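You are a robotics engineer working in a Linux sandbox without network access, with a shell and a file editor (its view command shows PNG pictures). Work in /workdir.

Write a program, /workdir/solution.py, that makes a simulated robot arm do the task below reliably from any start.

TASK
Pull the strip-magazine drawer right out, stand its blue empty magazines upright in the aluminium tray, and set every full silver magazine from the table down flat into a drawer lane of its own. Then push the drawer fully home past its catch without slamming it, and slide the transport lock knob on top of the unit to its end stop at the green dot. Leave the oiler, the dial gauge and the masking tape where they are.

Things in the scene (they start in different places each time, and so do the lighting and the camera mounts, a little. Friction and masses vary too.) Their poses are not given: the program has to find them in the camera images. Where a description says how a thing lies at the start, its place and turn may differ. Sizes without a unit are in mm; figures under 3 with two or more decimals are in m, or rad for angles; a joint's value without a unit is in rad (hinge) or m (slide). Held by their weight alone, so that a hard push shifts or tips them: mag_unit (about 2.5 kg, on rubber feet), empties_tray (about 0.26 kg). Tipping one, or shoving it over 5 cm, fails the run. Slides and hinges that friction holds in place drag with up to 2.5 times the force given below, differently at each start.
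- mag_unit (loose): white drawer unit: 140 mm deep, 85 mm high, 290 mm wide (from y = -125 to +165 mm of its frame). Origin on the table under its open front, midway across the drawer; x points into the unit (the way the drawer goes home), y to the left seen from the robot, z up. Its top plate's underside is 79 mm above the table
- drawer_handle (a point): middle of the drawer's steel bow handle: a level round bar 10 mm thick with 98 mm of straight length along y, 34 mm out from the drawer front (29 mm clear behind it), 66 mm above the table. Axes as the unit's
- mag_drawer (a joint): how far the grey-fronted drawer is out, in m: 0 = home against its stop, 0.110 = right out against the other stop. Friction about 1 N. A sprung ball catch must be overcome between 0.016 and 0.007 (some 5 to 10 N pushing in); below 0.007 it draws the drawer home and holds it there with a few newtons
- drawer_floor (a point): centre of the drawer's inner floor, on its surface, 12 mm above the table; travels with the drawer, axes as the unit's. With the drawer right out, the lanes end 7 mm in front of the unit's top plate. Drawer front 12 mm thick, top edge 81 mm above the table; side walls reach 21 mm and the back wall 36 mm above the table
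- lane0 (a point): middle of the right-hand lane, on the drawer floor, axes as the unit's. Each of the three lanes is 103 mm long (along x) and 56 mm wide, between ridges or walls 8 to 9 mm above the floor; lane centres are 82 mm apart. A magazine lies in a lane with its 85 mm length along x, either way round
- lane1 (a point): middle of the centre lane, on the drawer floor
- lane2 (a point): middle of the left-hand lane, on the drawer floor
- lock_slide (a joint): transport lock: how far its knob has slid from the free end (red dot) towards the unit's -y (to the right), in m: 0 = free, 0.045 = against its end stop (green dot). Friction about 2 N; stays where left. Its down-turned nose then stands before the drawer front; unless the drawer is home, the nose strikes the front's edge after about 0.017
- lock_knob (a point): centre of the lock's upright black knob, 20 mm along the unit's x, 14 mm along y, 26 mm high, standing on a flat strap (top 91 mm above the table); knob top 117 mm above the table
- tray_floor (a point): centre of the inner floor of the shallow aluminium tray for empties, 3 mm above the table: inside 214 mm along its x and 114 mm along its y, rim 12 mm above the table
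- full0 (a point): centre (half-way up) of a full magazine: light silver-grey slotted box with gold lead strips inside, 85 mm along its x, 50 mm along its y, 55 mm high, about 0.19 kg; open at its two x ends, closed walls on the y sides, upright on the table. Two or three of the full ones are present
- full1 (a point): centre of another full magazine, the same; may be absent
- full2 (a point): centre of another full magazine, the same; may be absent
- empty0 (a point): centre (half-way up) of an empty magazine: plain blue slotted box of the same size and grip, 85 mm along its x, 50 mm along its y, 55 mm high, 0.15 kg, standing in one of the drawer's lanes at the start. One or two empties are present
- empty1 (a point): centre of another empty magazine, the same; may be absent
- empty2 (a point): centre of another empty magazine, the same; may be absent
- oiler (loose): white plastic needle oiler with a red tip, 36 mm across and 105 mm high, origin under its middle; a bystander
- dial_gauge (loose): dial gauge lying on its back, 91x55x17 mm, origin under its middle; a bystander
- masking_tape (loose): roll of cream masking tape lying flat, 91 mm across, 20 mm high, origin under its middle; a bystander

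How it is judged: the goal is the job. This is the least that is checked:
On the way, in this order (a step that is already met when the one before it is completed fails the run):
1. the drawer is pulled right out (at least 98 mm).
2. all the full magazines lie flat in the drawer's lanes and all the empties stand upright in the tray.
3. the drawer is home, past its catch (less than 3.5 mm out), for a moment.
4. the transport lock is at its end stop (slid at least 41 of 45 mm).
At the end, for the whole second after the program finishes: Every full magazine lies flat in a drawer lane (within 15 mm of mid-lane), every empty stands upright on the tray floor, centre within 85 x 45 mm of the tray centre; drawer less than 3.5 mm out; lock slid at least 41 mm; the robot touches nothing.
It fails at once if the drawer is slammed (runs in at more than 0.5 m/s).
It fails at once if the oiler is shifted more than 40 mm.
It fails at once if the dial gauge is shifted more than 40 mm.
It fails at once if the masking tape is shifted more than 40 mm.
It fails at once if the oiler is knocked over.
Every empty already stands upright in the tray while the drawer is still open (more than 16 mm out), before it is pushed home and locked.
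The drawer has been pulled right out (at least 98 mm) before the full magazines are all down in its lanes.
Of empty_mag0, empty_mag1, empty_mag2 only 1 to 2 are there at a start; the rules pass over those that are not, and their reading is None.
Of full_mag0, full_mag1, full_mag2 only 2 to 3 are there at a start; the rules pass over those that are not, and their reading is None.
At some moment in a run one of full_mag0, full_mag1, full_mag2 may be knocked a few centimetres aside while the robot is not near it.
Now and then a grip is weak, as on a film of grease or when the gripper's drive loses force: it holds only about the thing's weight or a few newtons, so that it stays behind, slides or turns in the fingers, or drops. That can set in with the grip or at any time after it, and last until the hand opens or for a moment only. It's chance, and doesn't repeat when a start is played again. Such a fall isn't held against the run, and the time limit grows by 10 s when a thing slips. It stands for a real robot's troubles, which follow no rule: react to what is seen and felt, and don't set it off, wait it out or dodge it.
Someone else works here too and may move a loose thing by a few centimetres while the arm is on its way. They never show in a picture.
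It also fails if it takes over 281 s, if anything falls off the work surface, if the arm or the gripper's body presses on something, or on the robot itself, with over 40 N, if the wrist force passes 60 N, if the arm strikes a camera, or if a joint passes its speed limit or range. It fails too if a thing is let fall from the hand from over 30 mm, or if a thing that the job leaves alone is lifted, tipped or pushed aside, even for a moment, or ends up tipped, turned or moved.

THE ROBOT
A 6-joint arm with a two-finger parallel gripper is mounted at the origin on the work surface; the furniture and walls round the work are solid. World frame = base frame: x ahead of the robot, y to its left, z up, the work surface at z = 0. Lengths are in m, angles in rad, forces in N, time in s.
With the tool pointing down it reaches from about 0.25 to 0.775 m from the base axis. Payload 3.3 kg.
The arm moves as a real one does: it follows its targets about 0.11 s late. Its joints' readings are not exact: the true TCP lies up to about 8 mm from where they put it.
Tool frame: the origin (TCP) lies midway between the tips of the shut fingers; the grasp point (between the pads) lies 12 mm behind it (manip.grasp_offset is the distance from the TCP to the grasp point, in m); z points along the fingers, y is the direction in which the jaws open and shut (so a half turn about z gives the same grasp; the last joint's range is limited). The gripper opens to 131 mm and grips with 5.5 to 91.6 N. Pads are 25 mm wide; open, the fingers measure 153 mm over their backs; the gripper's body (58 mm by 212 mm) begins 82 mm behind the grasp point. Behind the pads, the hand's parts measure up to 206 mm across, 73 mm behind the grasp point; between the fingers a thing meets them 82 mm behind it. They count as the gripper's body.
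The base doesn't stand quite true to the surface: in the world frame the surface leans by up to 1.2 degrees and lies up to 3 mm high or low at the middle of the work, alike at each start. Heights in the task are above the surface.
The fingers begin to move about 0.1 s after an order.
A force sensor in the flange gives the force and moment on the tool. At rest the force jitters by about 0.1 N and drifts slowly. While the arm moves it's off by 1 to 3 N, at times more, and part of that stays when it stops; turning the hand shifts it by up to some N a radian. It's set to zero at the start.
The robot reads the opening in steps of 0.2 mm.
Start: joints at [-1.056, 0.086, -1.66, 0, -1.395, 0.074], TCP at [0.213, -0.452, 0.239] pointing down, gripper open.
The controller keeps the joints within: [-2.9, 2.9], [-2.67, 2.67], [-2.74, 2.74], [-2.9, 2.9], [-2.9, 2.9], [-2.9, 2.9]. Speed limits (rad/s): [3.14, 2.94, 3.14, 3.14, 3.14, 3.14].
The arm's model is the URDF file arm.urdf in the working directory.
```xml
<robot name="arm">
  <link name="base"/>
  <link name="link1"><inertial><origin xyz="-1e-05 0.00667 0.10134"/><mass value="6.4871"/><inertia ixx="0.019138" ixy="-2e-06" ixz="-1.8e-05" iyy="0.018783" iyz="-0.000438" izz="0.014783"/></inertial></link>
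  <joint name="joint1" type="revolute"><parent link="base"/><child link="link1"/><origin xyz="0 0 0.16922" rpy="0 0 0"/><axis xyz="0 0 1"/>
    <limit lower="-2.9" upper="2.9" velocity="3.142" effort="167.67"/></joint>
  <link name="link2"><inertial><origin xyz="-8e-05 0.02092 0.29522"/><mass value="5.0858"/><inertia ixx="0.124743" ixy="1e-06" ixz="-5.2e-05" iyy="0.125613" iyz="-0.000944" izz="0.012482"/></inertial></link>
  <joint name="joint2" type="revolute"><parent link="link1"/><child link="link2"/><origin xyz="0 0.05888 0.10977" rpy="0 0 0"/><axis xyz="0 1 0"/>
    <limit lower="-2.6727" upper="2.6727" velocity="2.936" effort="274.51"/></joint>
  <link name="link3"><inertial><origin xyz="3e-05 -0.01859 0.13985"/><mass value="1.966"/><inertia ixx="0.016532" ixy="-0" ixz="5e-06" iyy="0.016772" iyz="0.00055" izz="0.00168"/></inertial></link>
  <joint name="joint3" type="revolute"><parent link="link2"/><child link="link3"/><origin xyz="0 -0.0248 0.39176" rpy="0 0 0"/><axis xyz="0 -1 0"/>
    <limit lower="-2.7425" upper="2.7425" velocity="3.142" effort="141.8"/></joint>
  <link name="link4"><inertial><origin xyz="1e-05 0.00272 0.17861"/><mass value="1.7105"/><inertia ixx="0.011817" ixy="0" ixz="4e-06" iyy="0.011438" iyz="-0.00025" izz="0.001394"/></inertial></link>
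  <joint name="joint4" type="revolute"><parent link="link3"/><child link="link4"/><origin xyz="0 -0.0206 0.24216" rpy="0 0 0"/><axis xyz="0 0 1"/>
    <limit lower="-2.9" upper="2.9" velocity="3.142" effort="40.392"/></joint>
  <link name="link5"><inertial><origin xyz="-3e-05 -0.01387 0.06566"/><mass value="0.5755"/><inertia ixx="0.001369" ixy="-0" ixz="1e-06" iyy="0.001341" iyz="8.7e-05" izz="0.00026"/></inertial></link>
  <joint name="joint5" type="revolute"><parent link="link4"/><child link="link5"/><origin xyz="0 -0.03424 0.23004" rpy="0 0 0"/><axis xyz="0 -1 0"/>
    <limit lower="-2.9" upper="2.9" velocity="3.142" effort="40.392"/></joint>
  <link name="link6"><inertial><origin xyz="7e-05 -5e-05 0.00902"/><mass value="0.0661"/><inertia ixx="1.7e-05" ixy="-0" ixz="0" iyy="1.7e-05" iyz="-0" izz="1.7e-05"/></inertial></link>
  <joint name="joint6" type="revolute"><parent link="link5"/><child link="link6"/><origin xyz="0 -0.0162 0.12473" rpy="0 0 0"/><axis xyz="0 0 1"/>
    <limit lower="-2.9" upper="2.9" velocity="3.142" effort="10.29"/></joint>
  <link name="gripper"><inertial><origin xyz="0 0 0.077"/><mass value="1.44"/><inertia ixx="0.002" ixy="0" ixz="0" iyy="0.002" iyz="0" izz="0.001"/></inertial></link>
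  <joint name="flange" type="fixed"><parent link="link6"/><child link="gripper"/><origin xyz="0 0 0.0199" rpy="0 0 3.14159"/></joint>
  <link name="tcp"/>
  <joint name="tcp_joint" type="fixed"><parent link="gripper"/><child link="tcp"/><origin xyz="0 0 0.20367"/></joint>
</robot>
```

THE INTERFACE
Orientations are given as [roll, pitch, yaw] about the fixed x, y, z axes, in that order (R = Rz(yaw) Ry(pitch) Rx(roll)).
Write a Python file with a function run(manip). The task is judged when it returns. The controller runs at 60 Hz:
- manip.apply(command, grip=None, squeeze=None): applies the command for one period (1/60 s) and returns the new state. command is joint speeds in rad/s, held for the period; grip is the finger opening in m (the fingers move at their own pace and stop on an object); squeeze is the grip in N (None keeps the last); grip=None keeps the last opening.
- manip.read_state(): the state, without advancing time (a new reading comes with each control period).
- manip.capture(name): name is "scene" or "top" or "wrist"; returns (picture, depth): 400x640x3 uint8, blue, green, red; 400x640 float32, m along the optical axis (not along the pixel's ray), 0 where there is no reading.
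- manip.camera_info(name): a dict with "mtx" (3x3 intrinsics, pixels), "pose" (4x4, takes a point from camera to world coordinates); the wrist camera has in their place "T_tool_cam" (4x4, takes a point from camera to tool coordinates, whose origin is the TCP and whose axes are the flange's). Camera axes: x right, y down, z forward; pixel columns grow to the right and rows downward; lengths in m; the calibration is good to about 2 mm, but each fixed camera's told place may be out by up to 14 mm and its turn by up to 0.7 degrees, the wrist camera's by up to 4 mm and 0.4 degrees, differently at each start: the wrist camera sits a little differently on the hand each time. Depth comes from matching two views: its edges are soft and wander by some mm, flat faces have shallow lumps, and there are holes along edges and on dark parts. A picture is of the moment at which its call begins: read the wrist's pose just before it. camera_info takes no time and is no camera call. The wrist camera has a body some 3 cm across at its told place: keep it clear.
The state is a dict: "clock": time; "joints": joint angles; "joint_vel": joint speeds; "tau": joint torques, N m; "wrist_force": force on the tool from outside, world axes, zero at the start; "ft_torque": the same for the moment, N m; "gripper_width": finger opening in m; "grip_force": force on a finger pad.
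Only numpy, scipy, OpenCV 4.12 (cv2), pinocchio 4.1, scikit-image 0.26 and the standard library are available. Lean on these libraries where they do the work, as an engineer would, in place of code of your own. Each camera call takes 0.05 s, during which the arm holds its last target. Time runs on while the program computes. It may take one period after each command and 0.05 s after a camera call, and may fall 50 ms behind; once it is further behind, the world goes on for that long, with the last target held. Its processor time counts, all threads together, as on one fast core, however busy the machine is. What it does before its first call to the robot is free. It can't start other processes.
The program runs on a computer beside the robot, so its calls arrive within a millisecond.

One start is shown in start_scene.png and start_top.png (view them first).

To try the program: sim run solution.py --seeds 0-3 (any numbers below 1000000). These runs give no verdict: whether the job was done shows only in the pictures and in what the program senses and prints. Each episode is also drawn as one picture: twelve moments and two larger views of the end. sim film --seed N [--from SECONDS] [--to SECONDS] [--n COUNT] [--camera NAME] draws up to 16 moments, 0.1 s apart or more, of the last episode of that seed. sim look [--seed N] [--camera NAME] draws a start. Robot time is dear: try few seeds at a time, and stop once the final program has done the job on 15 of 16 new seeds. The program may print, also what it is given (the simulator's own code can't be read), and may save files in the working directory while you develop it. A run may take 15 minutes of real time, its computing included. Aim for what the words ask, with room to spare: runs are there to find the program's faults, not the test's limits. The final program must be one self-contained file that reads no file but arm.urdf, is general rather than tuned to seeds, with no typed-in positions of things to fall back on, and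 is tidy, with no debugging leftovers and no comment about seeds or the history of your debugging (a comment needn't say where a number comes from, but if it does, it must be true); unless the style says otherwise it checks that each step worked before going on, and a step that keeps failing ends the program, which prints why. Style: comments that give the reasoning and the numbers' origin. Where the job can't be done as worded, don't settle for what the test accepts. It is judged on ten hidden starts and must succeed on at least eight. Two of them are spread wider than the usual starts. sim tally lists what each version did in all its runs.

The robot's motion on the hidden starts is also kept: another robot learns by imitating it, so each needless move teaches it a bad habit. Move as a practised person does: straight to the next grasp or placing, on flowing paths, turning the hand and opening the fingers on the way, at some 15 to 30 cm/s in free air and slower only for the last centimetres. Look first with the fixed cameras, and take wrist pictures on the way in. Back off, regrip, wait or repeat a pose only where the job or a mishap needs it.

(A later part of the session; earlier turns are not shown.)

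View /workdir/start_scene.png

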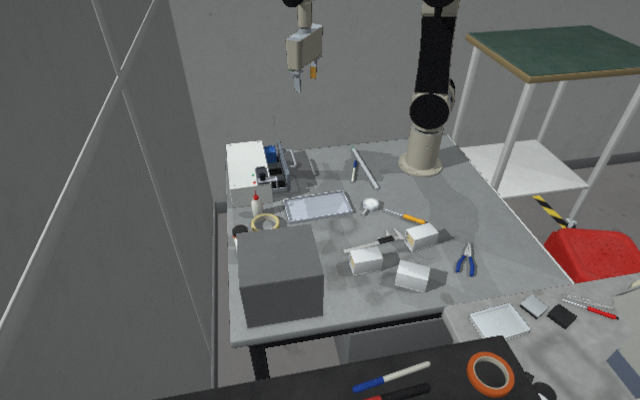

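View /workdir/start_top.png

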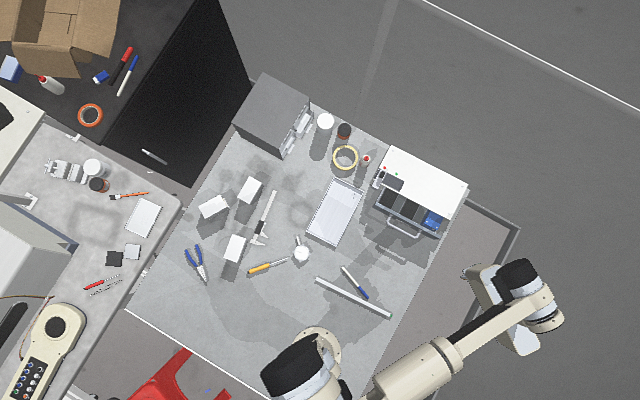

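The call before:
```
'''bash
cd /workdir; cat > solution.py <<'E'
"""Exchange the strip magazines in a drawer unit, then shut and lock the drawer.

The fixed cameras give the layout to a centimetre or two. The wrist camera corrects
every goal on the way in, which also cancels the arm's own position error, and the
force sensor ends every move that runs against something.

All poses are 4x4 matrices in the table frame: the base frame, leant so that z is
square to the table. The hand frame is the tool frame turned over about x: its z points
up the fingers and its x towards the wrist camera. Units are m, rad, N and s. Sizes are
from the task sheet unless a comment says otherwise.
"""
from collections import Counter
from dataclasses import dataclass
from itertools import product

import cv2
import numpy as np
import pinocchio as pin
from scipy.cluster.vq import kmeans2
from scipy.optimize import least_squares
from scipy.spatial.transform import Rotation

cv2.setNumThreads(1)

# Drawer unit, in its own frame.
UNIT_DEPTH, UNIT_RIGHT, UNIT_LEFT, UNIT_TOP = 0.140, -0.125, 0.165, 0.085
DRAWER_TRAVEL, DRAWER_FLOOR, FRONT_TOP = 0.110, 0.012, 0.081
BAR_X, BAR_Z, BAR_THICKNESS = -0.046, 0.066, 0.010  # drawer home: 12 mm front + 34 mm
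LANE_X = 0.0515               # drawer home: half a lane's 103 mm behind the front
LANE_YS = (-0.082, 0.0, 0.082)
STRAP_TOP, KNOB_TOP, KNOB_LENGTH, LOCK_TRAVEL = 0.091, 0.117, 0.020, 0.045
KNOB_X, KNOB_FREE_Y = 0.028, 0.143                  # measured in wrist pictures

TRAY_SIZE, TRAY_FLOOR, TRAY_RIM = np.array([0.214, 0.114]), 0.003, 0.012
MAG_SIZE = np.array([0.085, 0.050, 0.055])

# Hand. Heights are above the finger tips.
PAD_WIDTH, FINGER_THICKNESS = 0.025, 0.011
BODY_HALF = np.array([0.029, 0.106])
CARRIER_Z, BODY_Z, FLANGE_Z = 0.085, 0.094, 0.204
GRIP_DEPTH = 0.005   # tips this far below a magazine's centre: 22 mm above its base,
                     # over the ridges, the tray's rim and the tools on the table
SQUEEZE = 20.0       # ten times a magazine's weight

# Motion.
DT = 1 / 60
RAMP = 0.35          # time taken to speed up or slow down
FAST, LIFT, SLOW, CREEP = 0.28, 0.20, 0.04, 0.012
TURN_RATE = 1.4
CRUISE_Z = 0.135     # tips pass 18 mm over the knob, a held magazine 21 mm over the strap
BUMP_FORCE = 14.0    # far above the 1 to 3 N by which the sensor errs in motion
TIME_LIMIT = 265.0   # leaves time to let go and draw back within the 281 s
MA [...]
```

View /workdir/pics/o.png

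```text
0 1.53 [ 0.454  -0.2765  0.0003 -0.5488] 0.0444 [ 0.5527  0.0463  0.0001 -0.5236] 79791 [0.0712 0.0134 0.185 ]
     False [0.641  0.2874 0.029  2.5506 0.0436 0.0769] 0.02 [ 0.      0.     -0.005  -3.1416 -0.      0.    ] 0.074 0.008
     False [ 0.5357  0.3351  0.028   2.739  -0.0021 -0.0001] 0.07 [ 0.      0.     -0.005  -3.1416 -0.      0.    ] 0.074 0.006
     False [0.4051 0.3297 0.0275 2.1362 0.0237 0.0417] 0.23 [ 0.      0.     -0.005  -3.1416 -0.      0.    ] 0.074 0.006
     True [ 0.4172 -0.3501  0.0398 -0.5488  0.      0.    ] 4.96 [ 0.     0.    -0.005  0.    -0.     0.   ] 0.066 0.025
     True [ 0.46   -0.2801  0.0398 -0.5488  0.      0.    ] 4.16 [ 0.     0.    -0.005  0.    -0.     0.   ] 0.066 0.023
1 0.85 [ 0.4784 -0.2606  0.0001 -0.4253] 0.0563 [ 0.5131  0.0349 -0.     -0.4538] 79759 [0.071  0.0097 0.185 ]
     False [ 0.5997  0.204   0.0287  2.8723  0.0679 -0.0047] 0.08 [ 0.      0.     -0.005  -3.1416 -0.      0.    ] 0.074 0.012
     False [ 0.4598  0.3294  0.0276  2.0669 -0.0527  0.0036] 0.32 [ 0.      0.     -0.005  -3.1416 -0.      0.    ] 0.074 0.008
     True [ 0.4403 -0.3333  0.0396 -0.4253  0.      0.    ] 0.75 [-0.015  0.    -0.005  0.    -0.     0.   ] 0.074 0.02
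2 1.0 [ 0.4824 -0.2697  0.0001 -0.4897] 0.0592 [ 0.5238  0.0218  0.     -0.5236] 79599 [0.0722 0.013  0.185 ]
     False [ 0.6277  0.2069  0.0288  2.2481  0.0464 -0.0233] 0.2 [ 0.      0.     -0.005  -3.1416 -0.      0.    ] 0.074 0.013
     False [ 0.5229  0.2719  0.0276  2.4203  0.0025 -0.0137] 0.12 [ 0.      0.     -0.005  -3.1416 -0.      0.    ] 0.074 0.01
     False [ 0.4688  0.4343  0.0293  2.4992 -0.0454 -0.0372] 0.08 [ 0.      0.     -0.005  -3.1416 -0.      0.    ] 0.074 0.01
     True [ 0.5142 -0.1938  0.0396 -0.4897  0.      0.    ] 0.45 [-0.015  0.    -0.005  0.    -0.     0.   ] 0.074 0.012
3 0.67 [ 0.5254 -0.2813  0.0001 -0.4512] 0.0529 [ 0.5573  0.009  -0.0004 -0.4538] 79781 [0.0691 0.0125 0.185 ]
     False [ 0.57    0.3002  0.0281  2.2571 -0.0004  0.0225] 0.22 [ 0.      0.     -0.005  -3.1416 -0.      0.    ] 0.074 0.01
     False [0.4147 0.3353 0.0275 2.5535 0.0523 0.0117] 0.07 [ 0.      0.     -0.005  -3.1416 -0.      0.    ] 0.074 0.008
     True [ 0.5242 -0.2807  0.0396 -0.4512  0.      0.    ] 2.09 [-0.015  0.    -0.005  0.    -0.     0.   ] 0.074 0.036
     True [ 0.5599 -0.2069  0.0396 -0.4512  0.      0.    ] 2.09 [-0.015  0.    -0.005  0.    -0.     0.   ] 0.074 0.036
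4 0.31 [ 0.4835 -0.3315  0.0001 -0.4482] 0.064 [ 0.4985  0.0025  0.0001 -0.5236] 80987 [0.0683 0.0123 0.185 ]
     False [0.4991 0.3132 0.0274 2.8633 0.0135 0.0022] 0.08 [ 0.      0.     -0.005  -3.1416 -0.      0.    ] 0.074 0.006
     False [ 0.46    0.421   0.0277  2.8135 -0.0253  0.0617] 0.06 [ 0.      0.     -0.005  -3.1416 -0.      0.    ] 0.074 0.007
     False [ 0.4121  0.3034  0.0282  2.8415 -0.07   -0.0892] 0.07 [ 0.      0.     -0.005  -3.1416 -0.      0.    ] 0.074 0.006
     True [ 0.4367 -0.4     0.0396 -0.4482  0.      0.    ] 0.45 [-0.015  0.    -0.005  0.    -0.     0.   ] 0.074 0.008
     True [ 0.4723 -0.3261  0.0396 -0.4482  0.      0.    ] 0.45 [-0.015  0.    -0.005  0.    -0.     0.   ] 0.074 0.007
5 0.4 [ 0.4506 -0.3349  0.0003 -0.4762] 0.0556 [ 0.4713 -0.0465  0.0002 -0.5934] 79744 [0.0662 0.0134 0.185 ]
     False [0.6011 0.2367 0.0284 2.8375 0.0218 0.0431] 0.09 [ 0.      0.     -0.005  -3.1416 -0.      0.    ] 0.074 0.007
     False [ 0.3369  0.3374  0.0292  3.0306  0.0307 -0.0278] 0.18 [ 0.      0.     -0.005  -3.1416 -0.      0.    ] 0.074 0.005
     True [ 0.4093 -0.4059  0.0398 -0.4762  0.      0.    ] 1.01 [-0.015  0.    -0.005  0.    -0.     0.   ] 0.074 0.015
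     True [ 0.4845 -0.2602  0.0398 -0.4762  0.      0.    ] 1.01 [-0.015  0.    -0.005  0.    -0.     0.   ] 0.074 0.015
6 0.36 [ 0.4715 -0.2801  0.0007 -0.5002] 0.063 [ 0.4928  0.0254 -0.0001 -0.5236] 78171 [0.0692 0.0135 0.185 ]
     False [ 0.5348  0.257   0.0274  2.8021  0.0298 -0.0036] 0.08 [ 0.      0.     -0.005  -3.1416 -0.      0.    ] 0.074 0.006
     False [0.5064 0.3741 0.0264 2.4474 0.0114 0.0291] 0.1 [ 0.      0.     -0.005  -3.1416 -0.      0.    ] 0.074 0.005
     False [ 0.3931  0.3626  0.0283  2.5113 -0.0115 -0.0559] 0.07 [ 0.      0.     -0.005  -3.1416 -0.      0.    ] 0.074 0.005
     True [ 0.4221 -0.3465  0.0402 -0.5002  0.      0.    ] 0.45 [-0.015  0.    -0.005  0.    -0.     0.   ] 0.074 0.007
     True [ 0.4614 -0.2746  0.0402 -0.5002  0.      0.    ] 0.45 [-0.015  0.    -0.005  0.    -0.     0.   ] 0.074 0.007
7 1.71 [ 0.4335 -0.3124 -0.     -0.546 ] 0.0521 [ 0.5171  0.0002 -0.0001 -0.5236] 79607 [0.0694 0.0115 0.185 ]
     False [ 0.5405  0.2584  0.0282  2.2521 -0.0364  0.065 ] 0.17 [ 0.      0.     -0.005  -3.1416 -0.      0.    ] 0.074 0.008
     False [ 0.408   0.4012  0.0281  2.7435 -0.0234  0.0109] 0.07 [ 0.      0.     -0.005  -3.1416 -0.      0.    ] 0.074 0.008
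     True [ 0.433  -0.3121  0.0395 -0.546   0.      0.    ] 2.42 [-0.015  0.    -0.005  0.    -0.     0.   ] 0.074 0.037
     True [ 0.4756 -0.242   0.0395 -0.546   0.      0.    ] 2.42 [-0.015  0.    -0.005  0.    -0.     0.   ] 0.074 0.031
u0 [0.005  0.0108 0.007 ] (array([ 0.4631, -0.2791,  0.0063, -0.5293]), np.float64(0.04798241732728743), array([0.0256, 0.1426]))
   tray [ 0.5417  0.0503  0.0103 -0.4538] [0.003  0.0294 0.0057 0.097 ]
m0 [0.0046 0.0106 0.0072] (array([ 0.4629, -0.2794,  0.0063, -0.5295]), np.float64(0.048169488318910506), array([0.0262, 0.1429]))
   tray [ 0.5417  0.0473  0.0102 -0.4887] [0.0031 0.0114 0.0087 0.0909]
u1 [0.0039 0.0073 0.0068] (array([ 0.4626, -0.2801,  0.0065, -0.529 ]), np.float64(0.04740464514416985), array([0.0261, 0.1419]))
   tray [ 0.5447  0.0473  0.0092 -0.4887] [0.0025 0.0088 0.009  0.0884]
h- [ 0.0115 -0.0033  0.0007] (array([ 0.4619, -0.2795,  0.007 , -0.5221]), np.float64(0.047256890694152634), None)
   tray None [0.0026 0.0085 0.0065 0.0869]
h+ [-0.0008 -0.0019  0.0058] None
   tray None [0.0033 0.0044 0.0059 0.0866]
k [-0.0016 -0.0013  0.0067] (array([ 0.462 , -0.2819,  0.0064, -0.5304]), np.float64(0.05012124944990623), array([0.0257, 0.1448]))
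   tray [ 0.4817  0.0773  0.0058 -0.4887] [0.0029 0.0092 0.0126 0.0932]
m1 [0.0036 0.0073 0.0048] (array([ 0.463 , -0.2807,  0.0044, -0.5301]), None, array([0.0257, 0.1452]))
   tray [ 0.5417  0.0473  0.0071 -0.4538] [0.003  0.0093 0.0112 0.0947]
t [0.0025 0.0048 0.0037] None
   tray [ 0.5447  0.0473  0.0052 -0.4887] [0.0037 0.0044 0.0093 0.1006]
m2 [0.0062 0.001  0.0009] None
   tray [ 0.5447  0.0473  0.0043 -0.4887] [0.0029 0.0049 0.0054 0.0903]
    [ 0.6289  0.292   0.0608  2.5714  0.0013 -0.0065] 0.0881 0.0557 0.0557 False
f [ 0.0043 -0.0033  0.0016] None
   tray [ 0.5507  0.0473  0.0038 -0.4538] [0.003  0.0047 0.0074 0.091 ]
    [ 0.6315  0.2915  0.0591  2.5835  0.0012 -0.0024] 0.0895 0.0532 0.0558 False
    [ 0.5218  0.3344  0.059   2.8339  0.0018 -0.0002] 0.0894 0.0535 0.0563 False
f2 [ 0.0042 -0.007   0.0026] None
   tray [ 0.5507  0.0473  0.0046 -0.4538] [0.0032 0.0049 0.007  0.09  ]
    [ 0.6314  0.2909  0.0591  2.5995  0.0011 -0.0031] 0.0871 0.0529 0.0559 False
    [ 0.5219  0.3333  0.059   2.8408  0.0017 -0.0036] 0.0883 0.0532 0.0565 False
```

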